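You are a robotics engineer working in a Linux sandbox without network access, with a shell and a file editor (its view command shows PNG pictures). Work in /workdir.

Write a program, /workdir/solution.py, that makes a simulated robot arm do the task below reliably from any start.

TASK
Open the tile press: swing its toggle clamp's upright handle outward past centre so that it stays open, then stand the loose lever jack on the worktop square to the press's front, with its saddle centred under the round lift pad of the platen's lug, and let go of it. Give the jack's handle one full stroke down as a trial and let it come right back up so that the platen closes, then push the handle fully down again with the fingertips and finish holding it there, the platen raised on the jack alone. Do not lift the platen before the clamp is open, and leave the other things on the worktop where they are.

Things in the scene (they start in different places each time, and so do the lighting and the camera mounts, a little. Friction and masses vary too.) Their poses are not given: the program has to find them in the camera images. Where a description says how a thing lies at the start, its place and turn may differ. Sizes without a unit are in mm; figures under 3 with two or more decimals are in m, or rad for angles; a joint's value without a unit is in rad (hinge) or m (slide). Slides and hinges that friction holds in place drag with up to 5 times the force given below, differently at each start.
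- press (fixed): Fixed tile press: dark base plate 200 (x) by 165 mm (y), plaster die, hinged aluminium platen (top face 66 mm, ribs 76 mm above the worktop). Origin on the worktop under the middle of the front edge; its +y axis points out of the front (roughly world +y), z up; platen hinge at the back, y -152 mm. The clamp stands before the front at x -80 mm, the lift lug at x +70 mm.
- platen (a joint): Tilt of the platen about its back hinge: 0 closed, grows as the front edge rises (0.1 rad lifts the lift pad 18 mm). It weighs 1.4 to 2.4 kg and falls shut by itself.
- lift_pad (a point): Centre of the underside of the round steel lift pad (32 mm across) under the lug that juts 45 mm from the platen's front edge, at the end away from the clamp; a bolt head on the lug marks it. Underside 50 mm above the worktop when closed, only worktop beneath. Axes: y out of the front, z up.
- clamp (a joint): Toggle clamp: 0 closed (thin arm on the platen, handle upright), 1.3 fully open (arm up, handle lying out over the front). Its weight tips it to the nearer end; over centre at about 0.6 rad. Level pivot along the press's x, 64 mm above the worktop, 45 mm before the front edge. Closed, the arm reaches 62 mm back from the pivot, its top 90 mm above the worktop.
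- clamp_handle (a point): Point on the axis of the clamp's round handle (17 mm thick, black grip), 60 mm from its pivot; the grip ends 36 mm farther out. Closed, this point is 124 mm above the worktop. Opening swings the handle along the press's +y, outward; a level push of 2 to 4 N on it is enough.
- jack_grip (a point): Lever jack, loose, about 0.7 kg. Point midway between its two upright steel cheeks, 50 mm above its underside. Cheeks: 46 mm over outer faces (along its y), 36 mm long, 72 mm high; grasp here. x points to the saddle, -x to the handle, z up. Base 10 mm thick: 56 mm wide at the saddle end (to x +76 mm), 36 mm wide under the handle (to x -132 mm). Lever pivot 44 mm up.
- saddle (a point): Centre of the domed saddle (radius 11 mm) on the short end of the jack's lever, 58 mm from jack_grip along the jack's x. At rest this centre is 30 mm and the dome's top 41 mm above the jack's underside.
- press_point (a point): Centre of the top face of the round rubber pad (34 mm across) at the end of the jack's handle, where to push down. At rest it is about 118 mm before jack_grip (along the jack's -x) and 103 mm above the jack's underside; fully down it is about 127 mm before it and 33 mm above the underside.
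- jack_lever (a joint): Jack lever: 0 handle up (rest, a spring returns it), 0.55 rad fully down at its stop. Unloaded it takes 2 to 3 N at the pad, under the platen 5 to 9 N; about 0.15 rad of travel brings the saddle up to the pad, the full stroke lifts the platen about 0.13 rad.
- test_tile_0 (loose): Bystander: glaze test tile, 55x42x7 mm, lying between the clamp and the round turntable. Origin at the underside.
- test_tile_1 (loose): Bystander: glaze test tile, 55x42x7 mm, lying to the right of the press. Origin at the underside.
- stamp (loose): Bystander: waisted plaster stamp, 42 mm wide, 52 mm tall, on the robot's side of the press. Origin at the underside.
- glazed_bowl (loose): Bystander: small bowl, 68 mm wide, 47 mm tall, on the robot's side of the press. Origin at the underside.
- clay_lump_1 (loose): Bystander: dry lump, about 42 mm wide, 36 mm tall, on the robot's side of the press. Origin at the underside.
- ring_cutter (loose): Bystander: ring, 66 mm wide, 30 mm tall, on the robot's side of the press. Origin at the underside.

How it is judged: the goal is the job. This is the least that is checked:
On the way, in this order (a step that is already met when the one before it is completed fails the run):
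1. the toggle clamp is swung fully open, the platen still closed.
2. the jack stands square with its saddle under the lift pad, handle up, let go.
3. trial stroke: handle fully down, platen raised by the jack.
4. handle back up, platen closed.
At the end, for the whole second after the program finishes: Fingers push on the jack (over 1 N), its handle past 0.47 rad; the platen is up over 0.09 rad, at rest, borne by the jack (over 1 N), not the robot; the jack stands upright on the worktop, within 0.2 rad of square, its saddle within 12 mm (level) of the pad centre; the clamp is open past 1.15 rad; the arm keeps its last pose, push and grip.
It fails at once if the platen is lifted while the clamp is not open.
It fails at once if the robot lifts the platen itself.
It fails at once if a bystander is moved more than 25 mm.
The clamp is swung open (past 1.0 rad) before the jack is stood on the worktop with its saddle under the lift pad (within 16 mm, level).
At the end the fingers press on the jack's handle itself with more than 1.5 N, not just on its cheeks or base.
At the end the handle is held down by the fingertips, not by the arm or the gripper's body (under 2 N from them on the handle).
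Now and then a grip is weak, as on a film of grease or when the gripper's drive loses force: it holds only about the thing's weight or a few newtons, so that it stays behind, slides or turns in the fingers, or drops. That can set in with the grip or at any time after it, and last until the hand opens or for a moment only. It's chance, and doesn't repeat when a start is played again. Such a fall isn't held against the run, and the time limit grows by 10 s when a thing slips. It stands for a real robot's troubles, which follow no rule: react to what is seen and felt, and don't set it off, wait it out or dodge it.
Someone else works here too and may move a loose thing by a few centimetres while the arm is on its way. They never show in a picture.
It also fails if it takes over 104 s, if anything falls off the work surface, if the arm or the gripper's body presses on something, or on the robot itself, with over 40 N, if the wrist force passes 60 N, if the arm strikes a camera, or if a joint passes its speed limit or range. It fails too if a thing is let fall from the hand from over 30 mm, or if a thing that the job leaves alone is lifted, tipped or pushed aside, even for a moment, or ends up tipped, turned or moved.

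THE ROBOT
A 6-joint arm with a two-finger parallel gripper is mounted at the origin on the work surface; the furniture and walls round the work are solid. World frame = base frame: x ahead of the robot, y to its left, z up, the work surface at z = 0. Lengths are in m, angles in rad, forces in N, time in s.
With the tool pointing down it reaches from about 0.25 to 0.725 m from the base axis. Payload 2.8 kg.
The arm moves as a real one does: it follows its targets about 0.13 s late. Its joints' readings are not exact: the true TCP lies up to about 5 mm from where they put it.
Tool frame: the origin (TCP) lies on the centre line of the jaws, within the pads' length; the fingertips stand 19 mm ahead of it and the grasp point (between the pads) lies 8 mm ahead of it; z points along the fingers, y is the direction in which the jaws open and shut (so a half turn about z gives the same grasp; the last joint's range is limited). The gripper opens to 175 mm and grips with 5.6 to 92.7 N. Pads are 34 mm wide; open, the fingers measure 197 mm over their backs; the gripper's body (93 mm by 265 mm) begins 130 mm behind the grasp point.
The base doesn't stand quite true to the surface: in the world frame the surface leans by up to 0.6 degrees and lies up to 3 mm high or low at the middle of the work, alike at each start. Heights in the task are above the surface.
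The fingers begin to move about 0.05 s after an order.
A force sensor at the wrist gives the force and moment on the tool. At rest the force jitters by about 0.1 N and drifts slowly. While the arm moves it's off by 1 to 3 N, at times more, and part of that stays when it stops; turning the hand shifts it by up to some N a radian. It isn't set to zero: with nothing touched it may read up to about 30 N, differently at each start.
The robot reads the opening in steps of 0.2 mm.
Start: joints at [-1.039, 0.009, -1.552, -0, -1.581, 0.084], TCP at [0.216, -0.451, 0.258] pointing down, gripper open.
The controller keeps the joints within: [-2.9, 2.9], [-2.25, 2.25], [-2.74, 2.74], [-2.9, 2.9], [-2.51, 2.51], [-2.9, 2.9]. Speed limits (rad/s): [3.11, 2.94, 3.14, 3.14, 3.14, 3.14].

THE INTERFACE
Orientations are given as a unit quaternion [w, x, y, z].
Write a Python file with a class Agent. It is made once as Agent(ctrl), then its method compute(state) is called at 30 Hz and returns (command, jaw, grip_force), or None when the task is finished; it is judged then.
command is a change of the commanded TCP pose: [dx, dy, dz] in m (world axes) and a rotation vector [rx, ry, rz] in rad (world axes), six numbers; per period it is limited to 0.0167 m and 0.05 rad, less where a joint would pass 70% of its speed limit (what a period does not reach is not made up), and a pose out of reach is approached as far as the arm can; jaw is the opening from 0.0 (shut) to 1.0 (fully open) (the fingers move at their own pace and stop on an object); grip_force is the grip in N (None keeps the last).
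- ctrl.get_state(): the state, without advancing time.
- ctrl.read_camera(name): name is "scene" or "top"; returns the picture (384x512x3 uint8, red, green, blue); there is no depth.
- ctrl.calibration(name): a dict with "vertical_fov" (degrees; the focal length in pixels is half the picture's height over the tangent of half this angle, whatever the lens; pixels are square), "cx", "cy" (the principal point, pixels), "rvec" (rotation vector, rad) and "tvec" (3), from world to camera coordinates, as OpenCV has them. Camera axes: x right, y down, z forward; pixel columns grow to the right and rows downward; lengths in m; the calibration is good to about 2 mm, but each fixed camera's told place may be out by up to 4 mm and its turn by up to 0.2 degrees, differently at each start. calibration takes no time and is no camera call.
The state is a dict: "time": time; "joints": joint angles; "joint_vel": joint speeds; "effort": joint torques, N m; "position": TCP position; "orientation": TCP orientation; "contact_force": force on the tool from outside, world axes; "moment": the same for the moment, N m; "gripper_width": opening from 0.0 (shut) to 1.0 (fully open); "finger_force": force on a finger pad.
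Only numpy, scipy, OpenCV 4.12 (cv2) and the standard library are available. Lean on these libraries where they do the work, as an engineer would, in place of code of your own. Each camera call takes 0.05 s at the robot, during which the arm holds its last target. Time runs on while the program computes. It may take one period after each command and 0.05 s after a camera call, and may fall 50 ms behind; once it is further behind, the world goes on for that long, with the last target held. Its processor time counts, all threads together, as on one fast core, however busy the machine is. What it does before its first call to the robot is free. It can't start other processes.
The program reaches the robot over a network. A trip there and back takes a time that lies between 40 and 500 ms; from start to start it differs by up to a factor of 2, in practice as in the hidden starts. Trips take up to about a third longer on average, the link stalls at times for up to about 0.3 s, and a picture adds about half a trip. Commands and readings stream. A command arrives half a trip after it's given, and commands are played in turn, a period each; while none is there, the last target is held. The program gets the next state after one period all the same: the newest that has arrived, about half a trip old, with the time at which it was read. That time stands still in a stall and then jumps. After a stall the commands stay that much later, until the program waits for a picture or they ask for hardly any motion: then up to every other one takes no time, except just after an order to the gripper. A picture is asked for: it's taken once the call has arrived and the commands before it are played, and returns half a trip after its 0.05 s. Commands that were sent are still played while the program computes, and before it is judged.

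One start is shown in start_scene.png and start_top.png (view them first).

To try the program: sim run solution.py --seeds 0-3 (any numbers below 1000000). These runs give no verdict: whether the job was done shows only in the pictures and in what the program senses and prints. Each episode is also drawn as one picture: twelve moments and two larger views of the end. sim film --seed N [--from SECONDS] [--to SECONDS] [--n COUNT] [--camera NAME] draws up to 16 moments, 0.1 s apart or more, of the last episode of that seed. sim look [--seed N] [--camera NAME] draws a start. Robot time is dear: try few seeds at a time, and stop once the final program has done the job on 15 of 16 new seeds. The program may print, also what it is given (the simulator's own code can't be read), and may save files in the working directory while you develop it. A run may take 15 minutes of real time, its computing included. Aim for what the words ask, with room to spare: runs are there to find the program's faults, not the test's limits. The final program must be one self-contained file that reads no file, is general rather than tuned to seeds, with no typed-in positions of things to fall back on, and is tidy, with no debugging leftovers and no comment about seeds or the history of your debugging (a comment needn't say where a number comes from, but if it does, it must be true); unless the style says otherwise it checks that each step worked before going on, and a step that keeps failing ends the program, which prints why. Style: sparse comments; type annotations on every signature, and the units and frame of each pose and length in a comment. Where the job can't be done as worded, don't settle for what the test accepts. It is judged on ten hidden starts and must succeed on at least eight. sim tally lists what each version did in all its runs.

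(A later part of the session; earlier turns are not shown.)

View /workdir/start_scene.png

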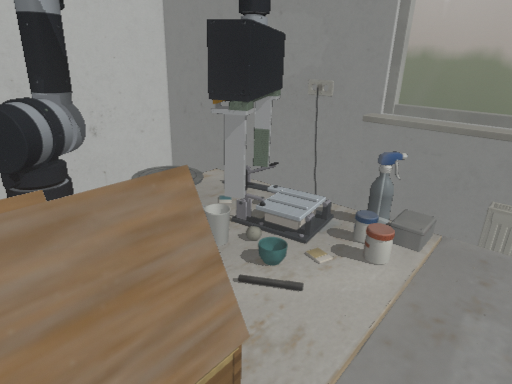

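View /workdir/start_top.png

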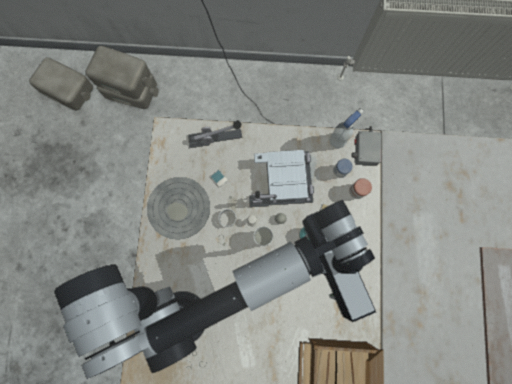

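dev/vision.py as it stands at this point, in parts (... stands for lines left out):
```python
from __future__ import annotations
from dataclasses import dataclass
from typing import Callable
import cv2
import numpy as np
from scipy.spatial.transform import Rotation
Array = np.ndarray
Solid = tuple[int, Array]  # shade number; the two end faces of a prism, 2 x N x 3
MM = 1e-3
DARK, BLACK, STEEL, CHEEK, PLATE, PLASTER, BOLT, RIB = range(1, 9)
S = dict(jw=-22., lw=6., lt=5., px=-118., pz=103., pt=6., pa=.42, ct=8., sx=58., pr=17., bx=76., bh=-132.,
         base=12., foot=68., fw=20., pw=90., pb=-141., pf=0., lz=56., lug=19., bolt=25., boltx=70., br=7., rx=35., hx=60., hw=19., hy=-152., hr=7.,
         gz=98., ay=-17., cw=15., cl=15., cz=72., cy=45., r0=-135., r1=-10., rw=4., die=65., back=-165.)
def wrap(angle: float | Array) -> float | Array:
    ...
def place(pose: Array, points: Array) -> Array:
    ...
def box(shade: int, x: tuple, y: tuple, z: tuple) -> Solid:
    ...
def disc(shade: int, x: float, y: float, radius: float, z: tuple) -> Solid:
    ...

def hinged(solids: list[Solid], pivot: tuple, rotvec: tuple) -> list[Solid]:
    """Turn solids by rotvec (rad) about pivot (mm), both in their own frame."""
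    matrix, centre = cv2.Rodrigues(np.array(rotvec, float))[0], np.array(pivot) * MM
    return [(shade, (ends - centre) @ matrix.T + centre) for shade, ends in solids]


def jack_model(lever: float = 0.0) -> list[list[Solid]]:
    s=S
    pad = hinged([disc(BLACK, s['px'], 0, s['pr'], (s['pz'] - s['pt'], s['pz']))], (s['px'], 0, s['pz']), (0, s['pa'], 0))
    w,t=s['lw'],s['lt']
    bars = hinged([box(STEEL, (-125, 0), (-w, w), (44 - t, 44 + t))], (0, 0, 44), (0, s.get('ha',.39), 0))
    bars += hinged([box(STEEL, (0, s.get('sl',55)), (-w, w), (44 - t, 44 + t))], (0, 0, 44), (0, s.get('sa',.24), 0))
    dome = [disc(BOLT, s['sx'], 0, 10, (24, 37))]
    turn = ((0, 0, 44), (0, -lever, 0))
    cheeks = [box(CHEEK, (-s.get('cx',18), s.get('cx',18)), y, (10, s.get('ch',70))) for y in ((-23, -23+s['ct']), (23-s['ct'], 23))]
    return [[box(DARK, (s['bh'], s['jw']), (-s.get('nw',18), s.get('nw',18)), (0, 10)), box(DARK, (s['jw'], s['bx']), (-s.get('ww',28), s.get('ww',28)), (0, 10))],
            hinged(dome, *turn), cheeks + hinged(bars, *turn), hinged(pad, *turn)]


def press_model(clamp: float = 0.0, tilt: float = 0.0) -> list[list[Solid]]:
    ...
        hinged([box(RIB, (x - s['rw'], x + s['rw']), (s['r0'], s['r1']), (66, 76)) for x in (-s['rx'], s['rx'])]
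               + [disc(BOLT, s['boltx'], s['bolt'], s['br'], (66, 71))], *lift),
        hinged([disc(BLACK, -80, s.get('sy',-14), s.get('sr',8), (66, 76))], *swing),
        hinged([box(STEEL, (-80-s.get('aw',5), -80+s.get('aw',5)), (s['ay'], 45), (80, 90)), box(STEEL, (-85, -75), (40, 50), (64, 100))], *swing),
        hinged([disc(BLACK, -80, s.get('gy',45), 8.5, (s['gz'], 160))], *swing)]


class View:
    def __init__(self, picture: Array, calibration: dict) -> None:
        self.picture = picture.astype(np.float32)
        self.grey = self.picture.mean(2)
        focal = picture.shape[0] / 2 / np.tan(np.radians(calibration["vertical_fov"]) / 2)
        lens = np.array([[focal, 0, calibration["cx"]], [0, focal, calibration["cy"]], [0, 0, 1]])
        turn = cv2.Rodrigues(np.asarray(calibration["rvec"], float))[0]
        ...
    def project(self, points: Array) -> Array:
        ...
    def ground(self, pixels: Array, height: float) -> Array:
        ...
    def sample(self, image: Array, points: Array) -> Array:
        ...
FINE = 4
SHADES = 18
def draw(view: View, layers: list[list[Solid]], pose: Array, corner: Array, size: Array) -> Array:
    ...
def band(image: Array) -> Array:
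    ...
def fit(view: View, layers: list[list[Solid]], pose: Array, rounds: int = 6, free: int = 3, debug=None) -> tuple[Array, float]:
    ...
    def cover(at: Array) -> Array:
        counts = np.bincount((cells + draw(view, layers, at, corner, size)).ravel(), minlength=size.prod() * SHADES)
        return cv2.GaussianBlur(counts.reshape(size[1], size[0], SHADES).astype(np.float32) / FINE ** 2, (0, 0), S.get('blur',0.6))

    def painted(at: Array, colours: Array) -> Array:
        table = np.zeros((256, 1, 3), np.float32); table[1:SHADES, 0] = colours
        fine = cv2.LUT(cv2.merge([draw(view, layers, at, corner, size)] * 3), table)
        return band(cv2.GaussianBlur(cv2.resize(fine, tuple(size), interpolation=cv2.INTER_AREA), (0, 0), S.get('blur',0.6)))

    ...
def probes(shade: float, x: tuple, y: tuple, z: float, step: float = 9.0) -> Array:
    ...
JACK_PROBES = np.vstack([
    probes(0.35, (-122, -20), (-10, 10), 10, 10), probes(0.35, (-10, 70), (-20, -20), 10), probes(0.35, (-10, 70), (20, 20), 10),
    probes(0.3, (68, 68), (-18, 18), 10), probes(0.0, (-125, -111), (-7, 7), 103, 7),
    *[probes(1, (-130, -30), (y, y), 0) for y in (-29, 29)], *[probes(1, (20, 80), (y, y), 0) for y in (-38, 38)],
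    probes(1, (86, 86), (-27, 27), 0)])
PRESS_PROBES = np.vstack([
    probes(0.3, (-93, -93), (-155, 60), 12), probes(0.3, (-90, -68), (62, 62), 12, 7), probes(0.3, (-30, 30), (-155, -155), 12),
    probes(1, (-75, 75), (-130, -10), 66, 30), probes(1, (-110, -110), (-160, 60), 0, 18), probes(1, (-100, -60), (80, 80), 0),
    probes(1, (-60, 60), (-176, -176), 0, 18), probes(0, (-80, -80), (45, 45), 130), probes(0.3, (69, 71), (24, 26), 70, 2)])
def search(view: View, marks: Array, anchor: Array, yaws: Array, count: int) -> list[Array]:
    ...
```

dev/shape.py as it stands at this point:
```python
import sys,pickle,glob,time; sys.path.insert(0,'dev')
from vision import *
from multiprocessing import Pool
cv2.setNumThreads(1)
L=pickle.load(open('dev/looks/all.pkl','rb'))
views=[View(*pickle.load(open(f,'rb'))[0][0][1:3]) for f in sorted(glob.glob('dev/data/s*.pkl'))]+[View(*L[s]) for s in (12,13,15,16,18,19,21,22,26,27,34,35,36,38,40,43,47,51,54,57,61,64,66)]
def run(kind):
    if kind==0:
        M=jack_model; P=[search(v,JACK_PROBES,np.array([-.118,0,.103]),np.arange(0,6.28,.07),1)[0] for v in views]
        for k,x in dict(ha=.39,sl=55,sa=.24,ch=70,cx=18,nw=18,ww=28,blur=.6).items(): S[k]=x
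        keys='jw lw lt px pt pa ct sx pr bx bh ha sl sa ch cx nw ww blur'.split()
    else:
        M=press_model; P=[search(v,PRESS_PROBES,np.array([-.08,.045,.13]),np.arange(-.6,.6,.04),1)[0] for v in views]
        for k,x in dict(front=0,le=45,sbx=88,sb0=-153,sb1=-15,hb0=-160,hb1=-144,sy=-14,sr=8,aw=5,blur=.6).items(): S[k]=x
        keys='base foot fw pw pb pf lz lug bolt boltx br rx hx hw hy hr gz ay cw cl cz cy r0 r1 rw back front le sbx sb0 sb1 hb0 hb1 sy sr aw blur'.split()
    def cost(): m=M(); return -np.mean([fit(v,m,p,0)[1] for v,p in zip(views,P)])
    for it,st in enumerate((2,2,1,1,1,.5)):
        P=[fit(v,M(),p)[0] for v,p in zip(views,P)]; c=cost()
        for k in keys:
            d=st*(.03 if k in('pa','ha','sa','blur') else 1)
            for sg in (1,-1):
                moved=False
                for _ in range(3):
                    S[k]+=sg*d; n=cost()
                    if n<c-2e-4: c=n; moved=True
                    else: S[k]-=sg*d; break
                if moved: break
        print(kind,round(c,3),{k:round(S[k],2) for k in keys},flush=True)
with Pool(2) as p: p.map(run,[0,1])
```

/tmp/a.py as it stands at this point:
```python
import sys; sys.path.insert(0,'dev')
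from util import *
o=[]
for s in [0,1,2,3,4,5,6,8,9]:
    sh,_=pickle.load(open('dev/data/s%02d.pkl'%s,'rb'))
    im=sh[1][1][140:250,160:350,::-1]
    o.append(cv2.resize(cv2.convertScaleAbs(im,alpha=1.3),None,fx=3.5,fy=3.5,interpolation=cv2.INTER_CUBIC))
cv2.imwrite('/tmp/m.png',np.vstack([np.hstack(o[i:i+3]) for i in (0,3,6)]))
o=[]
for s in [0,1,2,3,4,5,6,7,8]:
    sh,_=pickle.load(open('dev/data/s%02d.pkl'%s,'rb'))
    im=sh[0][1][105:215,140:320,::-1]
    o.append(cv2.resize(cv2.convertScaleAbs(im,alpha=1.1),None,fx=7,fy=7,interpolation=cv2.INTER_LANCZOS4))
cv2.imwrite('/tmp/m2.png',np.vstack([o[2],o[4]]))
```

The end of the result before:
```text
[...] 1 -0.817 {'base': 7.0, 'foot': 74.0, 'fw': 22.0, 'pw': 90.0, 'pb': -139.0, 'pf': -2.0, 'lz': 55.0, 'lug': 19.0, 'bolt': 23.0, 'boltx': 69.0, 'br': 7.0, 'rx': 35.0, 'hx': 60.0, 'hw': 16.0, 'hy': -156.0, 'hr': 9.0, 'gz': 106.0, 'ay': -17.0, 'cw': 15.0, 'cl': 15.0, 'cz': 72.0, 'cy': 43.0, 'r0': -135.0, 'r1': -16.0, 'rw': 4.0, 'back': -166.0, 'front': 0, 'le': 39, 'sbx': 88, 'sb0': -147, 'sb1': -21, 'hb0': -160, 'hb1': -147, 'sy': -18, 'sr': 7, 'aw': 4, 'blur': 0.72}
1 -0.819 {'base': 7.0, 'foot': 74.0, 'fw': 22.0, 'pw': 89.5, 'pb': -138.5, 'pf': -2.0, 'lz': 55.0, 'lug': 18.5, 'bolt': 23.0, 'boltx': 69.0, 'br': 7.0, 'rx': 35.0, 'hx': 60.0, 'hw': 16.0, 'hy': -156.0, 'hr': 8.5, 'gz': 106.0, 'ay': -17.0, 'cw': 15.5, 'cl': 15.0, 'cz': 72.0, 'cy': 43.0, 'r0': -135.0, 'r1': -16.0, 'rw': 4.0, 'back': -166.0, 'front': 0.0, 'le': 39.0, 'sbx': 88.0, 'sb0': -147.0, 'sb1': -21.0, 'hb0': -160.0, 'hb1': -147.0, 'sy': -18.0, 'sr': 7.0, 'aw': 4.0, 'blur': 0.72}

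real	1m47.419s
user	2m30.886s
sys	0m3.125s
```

```bash
cd /workdir; python3 - <<'E'
import re
s=open('dev/vision.py').read()
a=s.index("S = dict("); b=s.index("def wrap"); s=s[:a]+"\n"+s[b:]
a=s.index("def jack_model"); b=s.index("class View")
s=s[:a]+'''def jack_model(lever: float = 0.0) -> Model:
    """The jack about jack_grip on its underside, with its lever at an angle (rad)."""
    pivot, turn = (0, 0, 44), (0, -lever, 0)
    bars = hinged([box(STEEL, (-125, 0), (-5.5, 5.5), (38, 50))], pivot, (0, 0.42, 0))
    bars += hinged([box(STEEL, (0, 50), (-5.5, 5.5), (38, 50))], pivot, (0, 0.24, 0))
    pad = hinged([disc(BLACK, -118, 0, 16, (101, 103))], (-118, 0, 103), (0, 0.3, 0))
    return [[box(DARK, (-131.5, -4), (-18, 18), (0, 10)), box(DARK, (-4, 76), (-27.5, 27.5), (0, 10))],
            hinged([disc(BOLT, 58, 0, 10, (24, 37))], pivot, turn),
            [box(CHEEK, (-16, 16), y, (10, 72)) for y in ((-23, -16.5), (16.5, 23))] + hinged(bars, pivot, turn),
            hinged(pad, pivot, turn)]


def press_model(clamp: float = 0.0, tilt: float = 0.0) -> Model:
    """The press about its origin, with the clamp and the platen at their angles (rad)."""
    lift, swing = ((0, -152, 60), (tilt, 0, 0)), ((-80, 45, 64), (-clamp, 0, 0))
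    return [
        [box(DARK, (-100, 100), (-166, 0), (0, 8)), box(DARK, (-100, -56), (0, 74), (0, 8))],
        [disc(STEEL, -88, y, 5, (8, 12)) for y in (-147, -21)] + [box(PLASTER, (-65, 65), (-130, -15), (8, 50))]
        + [box(DARK, (x - 16, x + 16), (-160, -147), (8, 55)) for x in (-60, 60)],
        hinged([box(PLATE, (-89.5, 89.5), (-138.5, -2), (55, 66)), box(PLATE, (51, 89), (-2, 41), (55, 66))], *lift)
        + [box(STEEL, (x - 16, x + 16), (-164.5, -147.5), (55, 66)) for x in (-60, 60)]
        + [box(CHEEK, (x - 3, x + 3), (28, 58), (8, 72)) for x in (-92.5, -67.5)],
        hinged([box(RIB, (x - 4, x + 4), (-135, -16), (66, 76)) for x in (-35, 35)]
               + [disc(BOLT, 69.5, 23, 7, (66, 71))], *lift),
        hinged([disc(BLACK, -80, -18, 7, (66, 76))], *swing),
        hinged([box(STEEL, (-84, -76), (-17, 45), (80, 90)), box(STEEL, (-85, -75), (40, 50), (64, 106))], *swing),
        hinged([disc(BLACK, -80, 45, 8.5, (106, 160))], *swing)]


TILE_MODEL = [[box(PLATE, (-27.5, 11), (-21, 21), (0, 7)), box(PLASTER, (11, 27.5), (-21, 21), (0, 7))]]


'''+s[b:]
s=s.replace("S.get('blur',0.6)","0.7").replace("MM = 1e-3","Model = list[list[Solid]]\nMM = 1e-3")
s+='''

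CELL = 0.004
GRID = np.dstack(np.meshgrid(np.arange(0.2, 0.86, CELL), np.arange(-0.5, 0.36, CELL), indexing="ij"))


def plan_view(view: View, image: Array, height: float) -> Array:
    return view.sample(image, np.dstack([GRID, np.full(GRID.shape[:2], height)]))


def roundness(view: View, radius: float, height: float, edge: float) -> Array:
    """For each cell of GRID: how fully a circle (m) there at a height (m) is brighter (+1) or darker (-1) inside."""
    level = cv2.GaussianBlur(plan_view(view, np.log(view.grey + 10), height), (0, 0), 0.7)
    gx, gy = np.gradient(level)
    norm = np.hypot(gx, gy) + edge
    reach = int(radius / CELL) + 3
    x, y = np.mgrid[-reach:reach + 1, -reach:reach + 1]
    r = np.hypot(x, y) + 1e-6
    ring = np.exp(-0.5 * ((r - radius / CELL) / 0.6) ** 2)
    ring /= -ring.sum()
    return cv2.filter2D(gx / norm, -1, ring * x / r) + cv2.filter2D(gy / norm, -1, ring * y / r)


def find_tiles(view: View) -> list[Array]:
    red, green, blue = cv2.split(cv2.GaussianBlur(view.picture, (0, 0), 0.8))
    teal = plan_view(view, np.log((green + blue + 20) / (2 * red + 20)) * view.clear, 0.007)
    _, labels, stats, _ = cv2.connectedComponentsWithStats((teal > np.median(teal) + 0.2).astype(np.uint8))
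    tiles = []
    for i in np.flatnonzero((stats[:, 4] > 30) & (stats[:, 4] < 150)):
        centre, _, angle = cv2.minAreaRect(GRID[labels == i].astype(np.float32))
        starts = [np.r_[place(np.r_[centre, a], [0.008, 0]), a] for a in np.radians(angle) + np.arange(4) * np.pi / 2]
        f=sorted((fit(view, TILE_MODEL, s, 2) for s in starts), key=lambda f: -f[1])
        tiles.append((f[0][0],f[0][1],f[1][1],stats[i,4]))
    return tiles
'''
open('dev/vision.py','w').write(s)
E
cat > dev/t2.py <<'E'
import sys,pickle,glob,time; sys.path.insert(0,'dev')
from vision import *
from multiprocessing import Pool
cv2.setNumThreads(1)
L=pickle.load(open('dev/looks/all.pkl','rb'))
def rel(p,q): return place(np.array([0,0,-p[2]]),q-p[:2])
def one(s):
    v=View(*L[s])
    J=sorted((fit(v,jack_model(),c) for c in search(v,JACK_PROBES,np.array([-.118,0,.103]),np.arange(0,6.28,.07),2)),key=lambda f:-f[1])
    P=sorted((fit(v,press_model(),c) for c in search(v,PRESS_PROBES,np.array([-.08,.045,.13]),np.arange(-.6,.6,.04),2)),key=lambda f:-f[1])
    T=find_tiles(v); p=P[0][0]
    out='%3d J %s %.2f/%.2f P %s %.2f/%.2f'%(s,J[0][0].round(2),J[0][1],J[1][1],p.round(2),P[0][1],P[1][1])
    for t,a,b,n in T:
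        c=rel(p,place(t,np.array([[x,y] for x in(-.0275,.0275) for y in (-.021,.021)])))*1e3
        if c[0,1]>0: out+=' T %.2f/%.2f n%d x[%d %d] y[%d %d]'%(a,b,n,c[:,0].min(),c[:,0].max(),c[:,1].min(),c[:,1].max())+(' BLOCK' if c[:,0].max()>46 and c[:,0].min()<94 and c[:,1].min()<215 else '')
    r=roundness(v,.113,.06,.02); i=np.unravel_index(r.argmin(),r.shape); out+=' W %s %.2f'%(GRID[i].round(3),r[i])
    r=roundness(v,.018,.052,.01); q=rel(p,GRID); r[(q[...,1]<.015)|(GRID[...,0]>.72)|(GRID[...,1]>.16)|(q[...,0]<-.07)]=0;i=np.unravel_index(r.argmax(),r.shape); out+=' S %s %.2f'%((q[i]*1e3).round(),r[i])
    return out,(J[0][0],p,T)
with Pool(4) as p: R=p.map(one,sorted(L))
print('\n'.join(r[0] for r in R)); pickle.dump([r[1] for r in R],open('dev/looks/poses.pkl','wb'))
E
time OMP_NUM_THREADS=1 OPENBLAS_NUM_THREADS=1 python3 dev/t2.py
```

```text
  0 J [0.55 0.13 3.02] 0.75/0.16 P [ 0.55 -0.27 -0.14] 0.81/0.06 T 0.87/0.80 n62 x[-101 -33] y[181 242] W [0.384 0.04 ] -0.73 S [ 49. 435.] 0.64
  1 J [ 0.57 -0.11  2.94] 0.89/0.14 P [ 0.53 -0.26  0.14] 0.82/0.10 T 0.76/0.74 n63 x[12 81] y[256 324] W [0.384 0.04 ] -0.83 S [-59. 286.] 0.59
  2 J [0.58 0.06 2.55] 0.82/0.13 P [ 0.57 -0.29 -0.12] 0.76/0.02 T 0.71/0.69 n64 x[-117 -56] y[196 245] W [0.384 0.04 ] -0.81 S [-44. 339.] 0.54
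  3 J [0.57 0.07 5.53] 0.80/0.20 P [ 0.58 -0.22  0.03] 0.82/0.05 T 0.86/0.85 n63 x[-79 -12] y[142 203] W [0.384 0.04 ] -0.73 S [-35. 373.] 0.66
  4 J [0.65 0.07 1.63] 0.89/0.19 P [ 0.56 -0.26 -0.12] 0.85/0.03 T 0.77/0.76 n61 x[-93 -25] y[168 237] W [0.384 0.04 ] -0.89 S [ 45. 338.] 0.59
  5 J [0.6  0.   2.65] 0.93/0.15 P [ 0.5  -0.28 -0.06] 0.77/0.06 T 0.78/0.78 n59 x[-51 8] y[179 227] W [0.384 0.04 ] -0.88 S [204. 211.] 0.66
  6 J [0.65 0.   4.55] 0.89/0.14 P [ 0.56 -0.28 -0.03] 0.83/0.11 T 0.84/0.83 n54 x[-94 -26] y[175 244] W [0.384 0.04 ] -0.88 S [ 85. 435.] 0.57
  7 J [0.56 0.02 1.02] 0.92/0.22 P [ 0.59 -0.21 -0.08] 0.81/0.05 T 0.85/0.83 n62 x[5 74] y[126 195] BLOCK W [0.384 0.04 ] -0.87 S [-48.  23.] 0.57
  8 J [ 0.62 -0.08  4.19] 0.93/0.17 P [ 0.55 -0.22  0.09] 0.82/0.11 T 0.88/0.83 n57 x[-62 -2] y[139 188] W [0.384 0.04 ] -0.88 S [181. 210.] 0.63
  9 J [0.63 0.11 0.64] 0.89/0.22 P [ 0.5  -0.24  0.09] 0.81/0.04 T 0.89/0.89 n61 x[-59 7] y[124 183] W [0.384 0.04 ] -0.82 S [ 38. 298.] 0.62
 10 J [ 0.63 -0.07  5.46] 0.91/0.16 P [ 0.55 -0.26 -0.1 ] 0.83/0.05 T 0.85/0.84 n55 x[-89 -20] y[176 241] W [0.384 0.04 ] -0.82 S [-60. 244.] 0.56
 11 J [ 0.54 -0.02  1.46] 0.87/0.18 P [ 0.51 -0.22 -0.14] 0.72/0.05 T 0.86/0.86 n59 x[61 128] y[120 189] BLOCK W [0.38 0.04] -0.84 S [ -8. 197.] 0.63
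 12 J [0.6  0.08 3.02] 0.91/0.22 P [ 0.6  -0.21 -0.09] 0.82/0.06 T 0.72/0.66 n63 x[-139 -72] y[143 213] W [0.384 0.04 ] -0.84 S [ 16. 303.] 0.57
 13 J [0.55 0.07 2.12] 0.86/0.22 P [ 0.54 -0.21 -0.07] 0.83/0.06 T 0.84/0.83 n57 x[-61 6] y[131 200] W [0.384 0.04 ] -0.71 S [-35. 228.] 0.58
 14 J [0.6  0.08 1.86] 0.93/0.13 P [ 0.52 -0.32  0.11] 0.79/0.05 T 0.88/0.88 n61 x[-29 32] y[213 264] W [0.384 0.04 ] -0.63 S [-6. 25.] 0.60
 15 J [ 0.63 -0.06  4.56] 0.91/0.17 P [ 0.56 -0.25 -0.13] 0.80/0.11 T 0.86/0.85 n54 x[-123 -57] y[151 220] W [0.384 0.04 ] -0.88 S [-40.  28.] 0.60
 16 J [0.66 0.03 0.75] 0.88/0.14 P [ 0.49 -0.29 -0.04] 0.78/0.06 T 0.65/0.63 n58 x[-41 23] y[213 282] W [0.384 0.04 ] -0.86 S [-69. 302.] 0.60
 17 J [0.6  0.   4.62] 0.84/0.20 P [ 0.62 -0.23 -0.03] 0.82/0.07 T 0.88/0.84 n50 x[-162 -94] y[101 170] W [0.384 0.04 ] -0.84 S [-37. 370.] 0.61
 18 J [ 0.6  -0.02  4.59] 0.91/0.40 P [ 0.59 -0.25 -0.12] 0.84/0.13 T 0.69/0.68 n64 x[-183 -114] y[132 199] W [0.38 0.04] -0.80 S [ 63. 410.] 0.49
 19 J [0.62 0.01 4.74] 0.89/0.17 P [ 0.55 -0.24 -0.13] 0.82/0.11 T 0.87/0.86 n56 x[-99 -30] y[155 223] W [0.384 0.04 ] -0.82 S [ -2. 400.] 0.61
 20 J [0.56 0.09 1.26] 0.69/0.10 P [ 0.54 -0.27  0.01] 0.75/0.07 T 0.82/0.82 n63 x[76 144] y[192 254] BLOCK W [ 0.536 -0.32 ] -0.35 S [-31. 369.] 0.63
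 21 J [0.58 0.03 4.95] 0.85/0.14 P [ 0.56 -0.27 -0.12] 0.82/0.06 T 0.76/0.65 n51 x[-115 -47] y[189 257] W [0.384 0.04 ] -0.83 S [ -2. 428.] 0.64
 22 J [ 0.68 -0.02  1.34] 0.90/0.20 P [ 0.57 -0.26  0.05] 0.83/0.05 T 0.84/0.81 n59 x[-64 2] y[190 251] W [0.384 0.04 ] -0.87 S [108. 239.] 0.60
 23 J [ 0.71 -0.03  1.54] 0.82/0.18 P [ 0.54 -0.27 -0.11] 0.71/0.07 T 0.81/0.75 n63 x[-41 25] y[151 212] W [0.384 0.04 ] -0.83 S [128. 261.] 0.53
 24 J [0.58 0.   1.79] 0.83/0.20 P [ 0.48 -0.28  0.  ] 0.80/0.05 T 0.79/0.77 n58 x[-10 56] y[183 244] BLOCK W [0.384 0.04 ] -0.89 S [101. 283.] 0.62
 25 J [ 0.58 -0.    3.22] 0.86/0.16 P [ 0.49 -0.3  -0.13] 0.65/0.09 T 0.80/0.79 n59 x[-32 37] y[149 216] W [0.384 0.04 ] -0.75 S [185. 298.] 0.68
 26 J [0.68 0.05 1.07] 0.90/0.14 P [ 0.55 -0.25  0.07] 0.85/0.05 T 0.76/0.74 n59 x[-76 -6] y[170 237] W [0.384 0.04 ] -0.65 S [146. 304.] 0.59
 27 J [ 0.68 -0.04  1.1 ] 0.86/0.18 P [ 0.54 -0.25 -0.05] 0.82/0.03 T 0.86/0.83 n60 x[-105 -37] y[131 194] W [0.384 0.04 ] -0.84 S [ 62. 194.] 0.62
 28 J [ 0.55 -0.09  1.81] 0.87/0.17 P [ 0.51 -0.3  -0.14] 0.82/0.10 T 0.86/0.85 n70 x[-23 34] y[320 386] W [0.38 0.04] -0.86 S [ -2. 207.] 0.62
 29 J [0.67 0.07 1.54] 0.87/0.17 P [ 0.48 -0.25 -0.07] 0.83/0.05 T 0.90/0.89 n65 x[-51 17] y[138 204] W [0.384 0.04 ] -0.83 S [156. 417.] 0.68
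 30 J [0.67 0.1  1.13] 0.80/0.16 P [ 0.6  -0.18  0.03] 0.79/0.05 T 0.82/0.63 n61 x[-91 -24] y[127 197] W [0.38 0.04] -0.75 S [ 74. 280.] 0.63
 31 J [ 0.64 -0.14  0.8 ] 0.80/0.17 P [ 0.55 -0.27 -0.01] 0.79/0.02 T 0.75/0.74 n63 x[-77 -9] y[210 279] W [0.38 0.04] -0.84 S [14. 26.] 0.73
 32 J [ 0.67 -0.01  4.89] 0.85/0.07 P [ 0.62 -0.19 -0.05] 0.78/0.10 T 0.54/0.50 n70 x[-160 -91] y[107 175] W [0.384 0.04 ] -0.88 S [-56.  21.] 0.63
 33 J [ 0.64 -0.03  4.75] 0.88/0.13 P [ 0.55 -0.27 -0.07] 0.81/0.09 T 0.83/0.82 n71 x[-92 -25] y[175 235] W [0.384 0.04 ] -0.84 S [-29.  46.] 0.58
 34 J [ 0.62 -0.02  5.36] 0.87/0.16 P [ 0.55 -0.3   0.05] 0.85/0.04 T 0.68/0.66 n51 x[-80 -11] y[221 289] W [0.384 0.04 ] -0.83 S [ 79. 279.] 0.57
 35 J [ 0.54 -0.    4.2 ] 0.85/0.09 P [ 0.5  -0.29  0.14] 0.84/0.13 T 0.86/0.84 n50 x[-67 -8] y[172 220] W [0.384 0.04 ] -0.84 S [ 56. 323.] 0.59
 36 J [0.61 0.01 4.25] 0.89/0.09 P [ 0.5  -0.32 -0.02] 0.80/0.11 T 0.86/0.85 n51 x[-43 25] y[185 253] W [0.384 0.04 ] -0.87 S [13. 22.] 0.63
 37 J [ 0.67 -0.09  5.05] 0.88/0.15 P [ 0.56 -0.25  0.07] 0.83/0.12 T 0.82/0.82 n61 x[6 75] y[101 170] BLOCK W [0.384 0.04 ] -0.88 S [154. 137.] 0.59
 38 J [ 0.61 -0.01  1.43] 0.90/0.27 P [ 0.55 -0.28  0.05] 0.80/0.08 T 0.79/0.79 n57 x[-76 -20] y[198 241] W [0.384 0.04 ] -0.87 S [ 75. 273.] 0.58
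 39 J [0.53 0.05 1.68] 0.78/0.08 P [ 0.49 -0.3  -0.05] 0.78/0.07 T 0.86/0.85 n60 x[92 161] y[295 363] W [0.384 0.04 ] -0.60 S [ 52. 290.] 0.56
 40 J [ 0.62 -0.01  1.27] 0.89/0.22 P [ 0.52 -0.25 -0.13] 0.81/0.06 T 0.89/0.87 n57 x[-64 4] y[165 231] W [0.384 0.04 ] -0.83 S [ 61. 253.] 0.62
 41 J [0.69 0.04 4.84] 0.86/0.17 P [ 0.51 -0.31  0.1 ] 0.86/0.10 T 0.87/0.86 n59 x[15 80] y[232 301] W [0.384 0.04 ] -0.83 S [238. 376.] 0.67
 42 J [0.61 0.05 4.97] 0.78/0.20 P [ 0.57 -0.28  0.06] 0.79/0.09 T 0.83/0.80 n56 x[-95 -27] y[183 252] W [0.384 0.04 ] -0.86 S [ 7. 23.] 0.57
 43 J [ 0.61 -0.02  1.91] 0.93/0.16 P [ 0.55 -0.28  0.11] 0.83/0.03 T 0.65/0.61 n64 x[-53 14] y[215 284] W [0.384 0.04 ] -0.83 S [ 81. 255.] 0.61
 44 J [0.5  0.09 2.15] 0.70/0.14 P [ 0.52 -0.23  0.01] 0.77/0.05 T 0.84/0.78 n65 x[-47 19] y[96 165] W [0.384 0.04 ] -0.62 S [ -7. 216.] 0.63
 45 J [0.63 0.02 4.79] 0.79/0.14 P [ 0.56 -0.27  0.1 ] 0.77/0.14 T 0.82/0.75 n64 x[-61 7] y[192 260] W [0.384 0.04 ] -0.85 S [ 52. 305.] 0.70
 46 J [ 0.63 -0.16  4.52] 0.88/0.16 P [ 0.48 -0.26  0.04] 0.69/0.05 T 0.81/0.74 n60 x[-10 58] y[165 233] BLOCK W [0.384 0.04 ] -0.77 S [-44.  26.] 0.66
 47 J [ 0.56 -0.11  0.62] 0.91/0.10 P [ 0.52 -0.31 -0.11] 0.85/0.07 T 0.85/0.83 n68 x[-101 -32] y[199 264] W [0.384 0.04 ] -0.86 S [19. 25.] 0.56
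 48 J [0.66 0.03 4.81] 0.82/0.22 P [ 0.46 -0.29  0.06] 0.77/0.09 T 0.79/0.79 n58 x[43 112] y[217 285] W [0.384 0.04 ] -0.85 S [270. 426.] 0.59
 49 J [ 0.65 -0.02  4.37] 0.89/0.11 P [ 0.61 -0.18  0.04] 0.85/0.10 T 0.85/0.85 n55 x[-112 -45] y[107 168] W [0.384 0.04 ] -0.57 S [105. 228.] 0.56
 50 J [0.6  0.04 4.71] 0.86/0.09 P [ 0.58 -0.23  0.15] 0.76/0.10 T 0.84/0.80 n62 x[-45 14] y[131 180] W [0.384 0.04 ] -0.85 S [-42.  23.] 0.57
 51 J [ 0.59 -0.01  2.45] 0.90/0.27 P [ 0.59 -0.26 -0.08] 0.84/0.04 T 0.83/0.80 n59 x[-107 -39] y[144 213] W [0.384 0.04 ] -0.80 S [-20. 243.] 0.55
 52 J [0.65 0.04 5.17] 0.85/0.16 P [ 0.53 -0.23 -0.14] 0.79/0.18 T 0.80/0.78 n64 x[-78 -9] y[135 203] W [0.384 0.04 ] -0.85 S [ 60. 398.] 0.66
 53 J [0.63 0.01 4.67] 0.85/0.12 P [ 0.57 -0.23  0.14] 0.82/0.11 T 0.60/0.55 n65 x[-69 -10] y[153 200] W [0.384 0.04 ] -0.83 S [105. 375.] 0.59
 54 J [0.65 0.05 1.03] 0.91/0.16 P [ 0.54 -0.21  0.03] 0.84/0.05 T 0.88/0.85 n48 x[-51 17] y[88 156] W [0.384 0.04 ] -0.86 S [114. 268.] 0.56
 55 J [0.59 0.08 3.69] 0.87/0.15 P [ 0.61 -0.2  -0.08] 0.74/0.03 T 0.85/0.83 n63 x[-178 -109] y[79 148] W [0.38 0.04] -0.83 S [ 77. 331.] 0.62
 56 J [0.56 0.02 4.63] 0.89/0.14 P [ 0.56 -0.27  0.07] 0.81/0.12 T 0.84/0.81 n65 x[-92 -24] y[159 228] W [0.384 0.04 ] -0.81 S [-29. 264.] 0.75
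 57 J [ 0.64 -0.08  0.33] 0.88/0.26 P [ 0.55 -0.23 -0.04] 0.87/0.08 T 0.87/0.82 n62 x[-37 31] y[183 252] W [0.38 0.04] -0.86 S [154. 187.] 0.58
 58 J [ 0.63 -0.02  1.71] 0.90/0.17 P [ 0.61 -0.23 -0.08] 0.81/0.09 T 0.89/0.88 n54 x[-158 -91] y[124 184] W [0.384 0.04 ] -0.74 S [ -1. 210.] 0.59
 59 J [ 0.51 -0.08  3.39] 0.90/0.15 P [ 0.46 -0.29 -0.03] 0.77/0.05 T 0.88/0.86 n48 x[142 206] y[313 381] W [0.384 0.04 ] -0.88 S [-53. 169.] 0.67
 60 J [ 0.62 -0.01  0.92] 0.89/0.19 P [ 0.53 -0.27 -0.13] 0.81/0.03 T 0.78/0.77 n50 x[-105 -39] y[168 237] W [0.384 0.04 ] -0.84 S [-32. 131.] 0.58
 61 J [0.58 0.02 3.64] 0.88/0.18 P [ 0.52 -0.2   0.07] 0.79/0.08 T 0.71/0.61 n65 x[-83 -14] y[108 175] W [0.384 0.04 ] -0.80 S [-24. 163.] 0.67
 62 J [0.59 0.12 2.96] 0.89/0.12 P [ 0.51 -0.3  -0.06] 0.83/0.07 T 0.59/0.51 n62 x[-77 -18] y[162 211] W [0.384 0.04 ] -0.84 S [170. 461.] 0.60
 63 J [0.68 0.02 4.74] 0.86/0.14 P [ 0.47 -0.26  0.01] 0.82/0.11 T 0.88/0.87 n55 x[4 70] y[169 227] BLOCK W [0.384 0.04 ] -0.82 S [197. 414.] 0.70
 64 J [0.69 0.03 1.48] 0.83/0.16 P [ 0.54 -0.24 -0.05] 0.81/0.06 T 0.88/0.84 n62 x[-101 -32] y[137 202] W [0.384 0.04 ] -0.89 S [158. 199.] 0.71
 65 J [0.65 0.03 5.38] 0.87/0.26 P [ 0.55 -0.29 -0.07] 0.82/0.12 T 0.86/0.81 n65 x[-84 -17] y[188 248] W [0.388 0.044] -0.61 S [23. 55.] 0.56
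 66 J [0.66 0.09 1.62] 0.87/0.12 P [ 0.54 -0.29  0.04] 0.86/0.09 T 0.86/0.83 n56 x[-37 31] y[230 297] W [0.384 0.04 ] -0.87 S [174. 230.] 0.62
 67 J [ 0.61 -0.02  4.87] 0.81/0.21 P [ 0.57 -0.22  0.07] 0.75/0.09 T 0.89/0.81 n59 x[-71 -5] y[113 171] W [0.384 0.04 ] -0.86 S [ 41. 367.] 0.63
 68 J [ 0.67 -0.    1.63] 0.84/0.18 P [ 0.57 -0.26  0.04] 0.76/0.12 T 0.85/0.84 n56 x[-56 11] y[135 199] W [0.384 0.04 ] -0.83 S [152. 165.] 0.62
 69 J [0.63 0.02 4.65] 0.90/0.17 P [ 0.56 -0.27  0.07] 0.81/0.09 T 0.85/0.78 n54 x[-87 -17] y[181 248] W [0.388 0.04 ] -0.66 S [ 94. 423.] 0.54
 70 J [ 0.65 -0.1   5.39] 0.89/0.10 P [ 0.45 -0.24  0.14] 0.74/0.01 T 0.82/0.82 n55 x[68 137] y[127 193] BLOCK W [0.384 0.04 ] -0.84 S [206. 101.] 0.59
 71 J [ 0.65 -0.1   4.38] 0.89/0.37 P [ 0.51 -0.23  0.05] 0.82/0.10 T 0.87/0.84 n40 x[-4 64] y[132 200] BLOCK W [0.384 0.04 ] -0.81 S [110. 164.] 0.57
 72 J [ 0.57 -0.05  3.1 ] 0.87/0.08 P [ 0.49 -0.25 -0.11] 0.64/0.03 T 0.93/0.89 n58 x[44 110] y[301 370] W [0.384 0.04 ] -0.82 S [-35. 193.] 0.61
 73 J [ 0.53 -0.08  0.39] 0.88/0.16 P [ 0.53 -0.29  0.15] 0.83/0.04 T 0.88/0.87 n63 x[131 199] y[311 373] W [0.38 0.04] -0.84 S [ 9. 24.] 0.57
 74 J [0.63 0.01 1.48] 0.85/0.14 P [ 0.56 -0.28  0.06] 0.79/0.06 T 0.87/0.87 n65 x[-50 16] y[201 271] W [0.376 0.044] -0.43 S [ 81. 280.] 0.57
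 75 J [0.66 0.05 1.42] 0.82/0.21 P [ 0.49 -0.23  0.06] 0.81/0.07 T 0.84/0.84 n62 x[-8 59] y[141 205] BLOCK W [0.384 0.04 ] -0.85 S [230. 303.] 0.62
 76 J [0.62 0.02 4.41] 0.84/0.51 P [ 0.61 -0.19  0.07] 0.76/0.11 T 0.83/0.78 n62 x[-122 -58] y[107 162] W [0.384 0.04 ] -0.81 S [-58.  22.] 0.75
 77 J [0.55 0.05 1.79] 0.85/0.04 P [ 0.48 -0.28 -0.04] 0.77/0.10 T 0.60/0.59 n62 x[-39 28] y[189 258] W [0.384 0.044] -0.54 S [ 23. 292.] 0.65
 78 J [ 0.64 -0.04  1.49] 0.59/0.11 P [ 0.53 -0.23  0.1 ] 0.66/0.07 T 0.54/0.51 n67 x[-83 -25] y[120 166] W [0.388 0.04 ] -0.78 S [143. 130.] 0.55
 79 J [ 0.61 -0.06  4.6 ] 0.92/0.14 P [ 0.7  -0.01 -0.11] 0.12/0.08 W [0.384 0.04 ] -0.67 S [-11. 159.] 0.45
 80 J [ 0.56 -0.06  1.8 ] 0.87/0.12 P [ 0.51 -0.27  0.03] 0.84/0.12 T 0.74/0.72 n66 x[-61 6] y[177 239] W [0.384 0.04 ] -0.84 S [ -7. 211.] 0.61
 81 J [ 0.61 -0.02  0.55] 0.85/0.19 P [ 0.53 -0.21 -0.11] 0.81/0.08 T 0.84/0.80 n54 x[-7 60] y[260 329] W [0.384 0.04 ] -0.82 S [-69. 148.] 0.54
 82 J [0.65 0.03 0.51] 0.86/0.17 P [ 0.52 -0.28  0.15] 0.82/0.12 T 0.87/0.86 n65 x[6 74] y[145 208] BLOCK W [0.384 0.04 ] -0.89 S [225. 255.] 0.59
 83 J [ 0.63 -0.05  4.62] 0.89/0.09 P [ 0.55 -0.3  -0.05] 0.81/0.12 T 0.88/0.88 n53 x[-94 -25] y[205 272] W [0.384 0.04 ] -0.87 S [ 61. 260.] 0.50
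 84 J [0.53 0.1  2.17] 0.83/0.11 P [ 0.57 -0.22  0.12] 0.86/0.03 T 0.89/0.88 n46 x[-101 -37] y[116 171] W [0.384 0.04 ] -0.68 S [  3. 378.] 0.66
 85 J [0.56 0.05 1.62] 0.89/0.16 P [ 0.55 -0.27 -0.  ] 0.84/0.03 T 0.81/0.80 n55 x[-106 -38] y[135 203] W [0.384 0.04 ] -0.84 S [-36. 273.] 0.66
 86 J [0.63 0.09 1.8 ] 0.87/0.16 P [ 0.51 -0.28 -0.04] 0.83/0.06 T 0.80/0.79 n51 x[-7 61] y[223 287] W [0.384 0.04 ] -0.78 S [ 9. 78.] 0.57
 87 J [ 0.63 -0.06  1.42] 0.79/0.10 P [ 0.6  -0.24 -0.  ] 0.77/0.10 T 0.79/0.79 n62 x[-137 -70] y[124 184] W [0.384 0.04 ] -0.85 S [-33.  28.] 0.72
 88 J [ 0.62 -0.06  4.18] 0.84/0.19 P [ 0.48 -0.23  0.06] 0.84/0.05 T 0.88/0.87 n64 x[11 79] y[152 221] BLOCK W [0.384 0.04 ] -0.84 S [240. 228.] 0.62
 89 J [ 0.65 -0.02  0.05] 0.90/0.14 P [ 0.48 -0.25 -0.14] 0.70/0.11 T 0.90/0.85 n61 x[-10 47] y[114 180] BLOCK W [0.384 0.04 ] -0.72 S [103. 212.] 0.53
 90 J [ 0.6  -0.1   2.32] 0.85/0.17 P [ 0.55 -0.28 -0.02] 0.65/0.13 T 0.74/0.73 n36 x[-118 -49] y[164 229] W [0.384 0.04 ] -0.50 S [-27.  56.] 0.58
 91 J [0.57 0.01 4.87] 0.93/0.10 P [ 0.57 -0.29 -0.06] 0.85/0.11 T 0.87/0.82 n64 x[-132 -63] y[184 248] W [0.384 0.04 ] -0.87 S [-68. 443.] 0.64
 92 J [0.61 0.08 5.91] 0.80/0.18 P [ 0.48 -0.25 -0.04] 0.80/0.06 T 0.88/0.86 n57 x[13 79] y[160 218] BLOCK W [0.384 0.04 ] -0.76 S [-33. 404.] 0.61
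 93 J [ 0.69 -0.02  1.45] 0.87/0.18 P [ 0.54 -0.3  -0.01] 0.84/0.09 T 0.82/0.82 n52 x[-70 -10] y[212 279] W [0.384 0.04 ] -0.83 S [171. 200.] 0.68
 94 J [0.54 0.03 4.26] 0.81/0.24 P [ 0.57 -0.22 -0.13] 0.68/0.10 T 0.87/0.82 n65 x[-171 -102] y[79 144] W [0.38  0.044] -0.46 S [79. 25.] 0.61
 95 J [0.57 0.07 3.78] 0.85/0.13 P [ 0.47 -0.25 -0.03] 0.82/0.08 T 0.84/0.80 n67 x[35 104] y[147 215] BLOCK W [0.384 0.04 ] -0.79 S [223. 408.] 0.66
 96 J [ 0.63 -0.05  6.15] 0.76/0.26 P [ 0.58 -0.21  0.  ] 0.76/0.07 T 0.51/0.46 n56 x[-165 -96] y[87 155] W [0.384 0.04 ] -0.82 S [133. 151.] 0.57
 97 J [0.56 0.13 2.86] 0.77/0.10 P [ 0.47 -0.3   0.15] 0.75/0.03 T 0.79/0.75 n53 x[25 90] y[202 257] BLOCK W [0.384 0.04 ] -0.75 S [ 52. 448.] 0.67
 98 J [ 0.53 -0.05  0.62] 0.94/0.13 P [ 0.55 -0.29 -0.06] 0.82/0.04 T 0.82/0.78 n53 x[-19 38] y[122 169] W [0.384 0.04 ] -0.88 S [-50. 283.] 0.55
 99 J [ 0.64 -0.02  4.88] 0.87/0.14 P [ 0.54 -0.24  0.15] 0.86/0.09 T 0.89/0.88 n58 x[-13 48] y[152 204] BLOCK W [0.384 0.04 ] -0.87 S [ 83. 235.] 0.53
100 J [0.58 0.01 1.92] 0.81/0.12 P [ 0.57 -0.25 -0.14] 0.77/0.03 T 0.91/0.90 n50 x[-129 -60] y[123 191] W [0.38 0.04] -0.84 S [-54.  24.] 0.61
101 J [0.6  0.06 1.59] 0.89/0.12 P [ 0.53 -0.24  0.03] 0.83/0.07 T 0.87/0.84 n64 x[-64 4] y[123 191] W [0.384 0.04 ] -0.85 S [ 71. 293.] 0.63
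102 J [ 0.64 -0.    1.34] 0.81/0.21 P [ 0.56 -0.27 -0.05] 0.76/0.02 T 0.83/0.82 n58 x[-86 -18] y[180 249] W [0.384 0.04 ] -0.84 S [ 58. 271.] 0.59
103 J [ 0.62 -0.08  1.85] 0.88/0.17 P [ 0.55 -0.32 -0.06] 0.83/0.06 T 0.90/0.87 n67 x[-77 -8] y[128 192] W [0.384 0.04 ] -0.87 S [ 56. 248.] 0.58
104 J [ 0.59 -0.03  4.47] 0.86/0.15 P [ 0.53 -0.3  -0.11] 0.83/0.13 T 0.74/0.74 n64 x[-122 -54] y[192 261] W [0.38 0.04] -0.79 S [-20. 244.] 0.53
105 J [0.62 0.01 1.7 ] 0.83/0.20 P [ 0.56 -0.27  0.01] 0.83/0.03 T 0.85/0.84 n62 x[-79 -11] y[204 273] W [0.384 0.04 ] -0.87 S [15. 21.] 0.60
106 J [0.55 0.07 2.09] 0.86/0.12 P [ 0.55 -0.31 -0.  ] 0.71/0.02 T 0.72/0.65 n61 x[-83 -17] y[210 267] W [0.38 0.04] -0.65 S [-19. 254.] 0.63
107 J [ 0.6  -0.08  4.17] 0.90/0.23 P [ 0.5  -0.24  0.07] 0.80/0.10 T 0.86/0.85 n62 x[11 79] y[172 235] BLOCK W [0.384 0.04 ] -0.87 S [-55. 253.] 0.57
108 J [ 0.62 -0.12  5.73] 0.77/0.12 P [ 0.51 -0.3  -0.04] 0.78/0.02 T 0.82/0.79 n64 x[-94 -26] y[163 232] W [0.384 0.04 ] -0.83 S [101. 179.] 0.63
109 J [ 0.62 -0.04  4.66] 0.92/0.11 P [ 0.57 -0.27 -0.05] 0.85/0.12 T 0.86/0.85 n64 x[-140 -72] y[158 220] W [0.384 0.04 ] -0.84 S [ 31. 225.] 0.57
110 J [0.53 0.01 4.59] 0.83/0.16 P [ 0.53 -0.25  0.01] 0.74/0.13 T 0.81/0.79 n63 x[-9 57] y[37 98] BLOCK W [0.38 0.04] -0.73 S [  3. 407.] 0.58
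111 J [0.59 0.05 2.71] 0.85/0.19 P [ 0.55 -0.28  0.05] 0.66/0.05 T 0.69/0.68 n68 x[-61 7] y[214 283] W [0.384 0.04 ] -0.49 S [-66. 236.] 0.58

real	0m20.346s
user	1m15.519s
sys	0m2.113s
```

```bash
cd /workdir; cat > dev/t3.py <<'E'
import sys,pickle; sys.path.insert(0,'dev')
from vision import *
L=pickle.load(open('dev/looks/all.pkl','rb')); R=pickle.load(open('dev/looks/poses.pkl','rb'))
def rect(x,y): return np.array([[x[0],y[0]],[x[1],y[0]],[x[1],y[1]],[x[0],y[1]]])*1e-3
out=[]
for s,(j,p,T) in enumerate(R):
    if not T: continue
    t=[t for t in T if place(np.array([0,0,-p[2]]),t[0][:2]-p[:2])[1]>0]
    if not t: continue
    t=t[0][0]; tp=place(t,rect((-27.5,27.5),(-21,21))); pad=place(p,[.0695,.023])
    def pose(k): a=p[2]-np.pi/2+k; return np.r_[pad-.058*np.array([np.cos(a),np.sin(a)]),a]
    def gap(k):
        pts=place(pose(k),np.array([[x,y*(18 if x<-4 else 28)] for x in range(-132,77,2) for y in(-1,1)]+[[-132,y] for y in range(-18,18,2)])*1e-3)
        return min(-cv2.pointPolygonTest((tp*1e3).astype(np.float32),tuple(q*1e3),True) for q in pts)
    need=next((k for k in sorted(np.arange(-.4,.4,.01),key=abs) if gap(k)>3),9)
    if abs(need)>.001 or s in(29,62,79,30,48):
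        print(s,round(gap(0),1),round(need,2))
        v=View(*L[s]); X,Y=np.meshgrid(np.arange(.16,-.12,-.001),np.arange(.28,-.03,-.001),indexing='ij')
        im=v.sample(v.picture,place(p,np.dstack([X,Y,0*X+.007]))).astype(np.uint8)
        for poly in (tp,place(pose(0),rect((-132,-4),(-18,18))),place(pose(0),rect((-4,76),(-28,28)))):
            q=place(np.array([0,0,-p[2]]),poly-p[:2]); cv2.polylines(im,[np.c_[280-q[:,1]*1e3,160-q[:,0]*1e3].round().astype(np.int32)],True,(255,0,0))
        cv2.putText(im,'%d %.2f'%(s,need),(5,15),0,.5,(0,0,255),2); out.append(im)
out+=[out[0]*0]*(-len(out)%6)
cv2.imwrite('/tmp/m.png',np.vstack([np.hstack(out[i:i+6]) for i in range(0,len(out),6)])[...,::-1])
E
python3 dev/t3.py
```

View /tmp/m.png

```text
7 -15.6 -0.18
11 -18.0 0.24
20 -2.2 0.04
24 -3.9 -0.05
29 34.2 0.0
30 75.9 0.0
37 -16.3 -0.23
46 -4.6 -0.06
48 4.6 0.0
62 69.5 0.0
63 -14.7 -0.14
70 -13.4 0.17
71 -8.8 -0.12
75 -6.1 -0.08
82 -16.9 -0.18
88 -19.3 -0.19
92 -20.6 -0.2
95 -11.5 -0.34
97 -6.5 -0.19
107 -20.6 -0.18
110 -12.1 9
```

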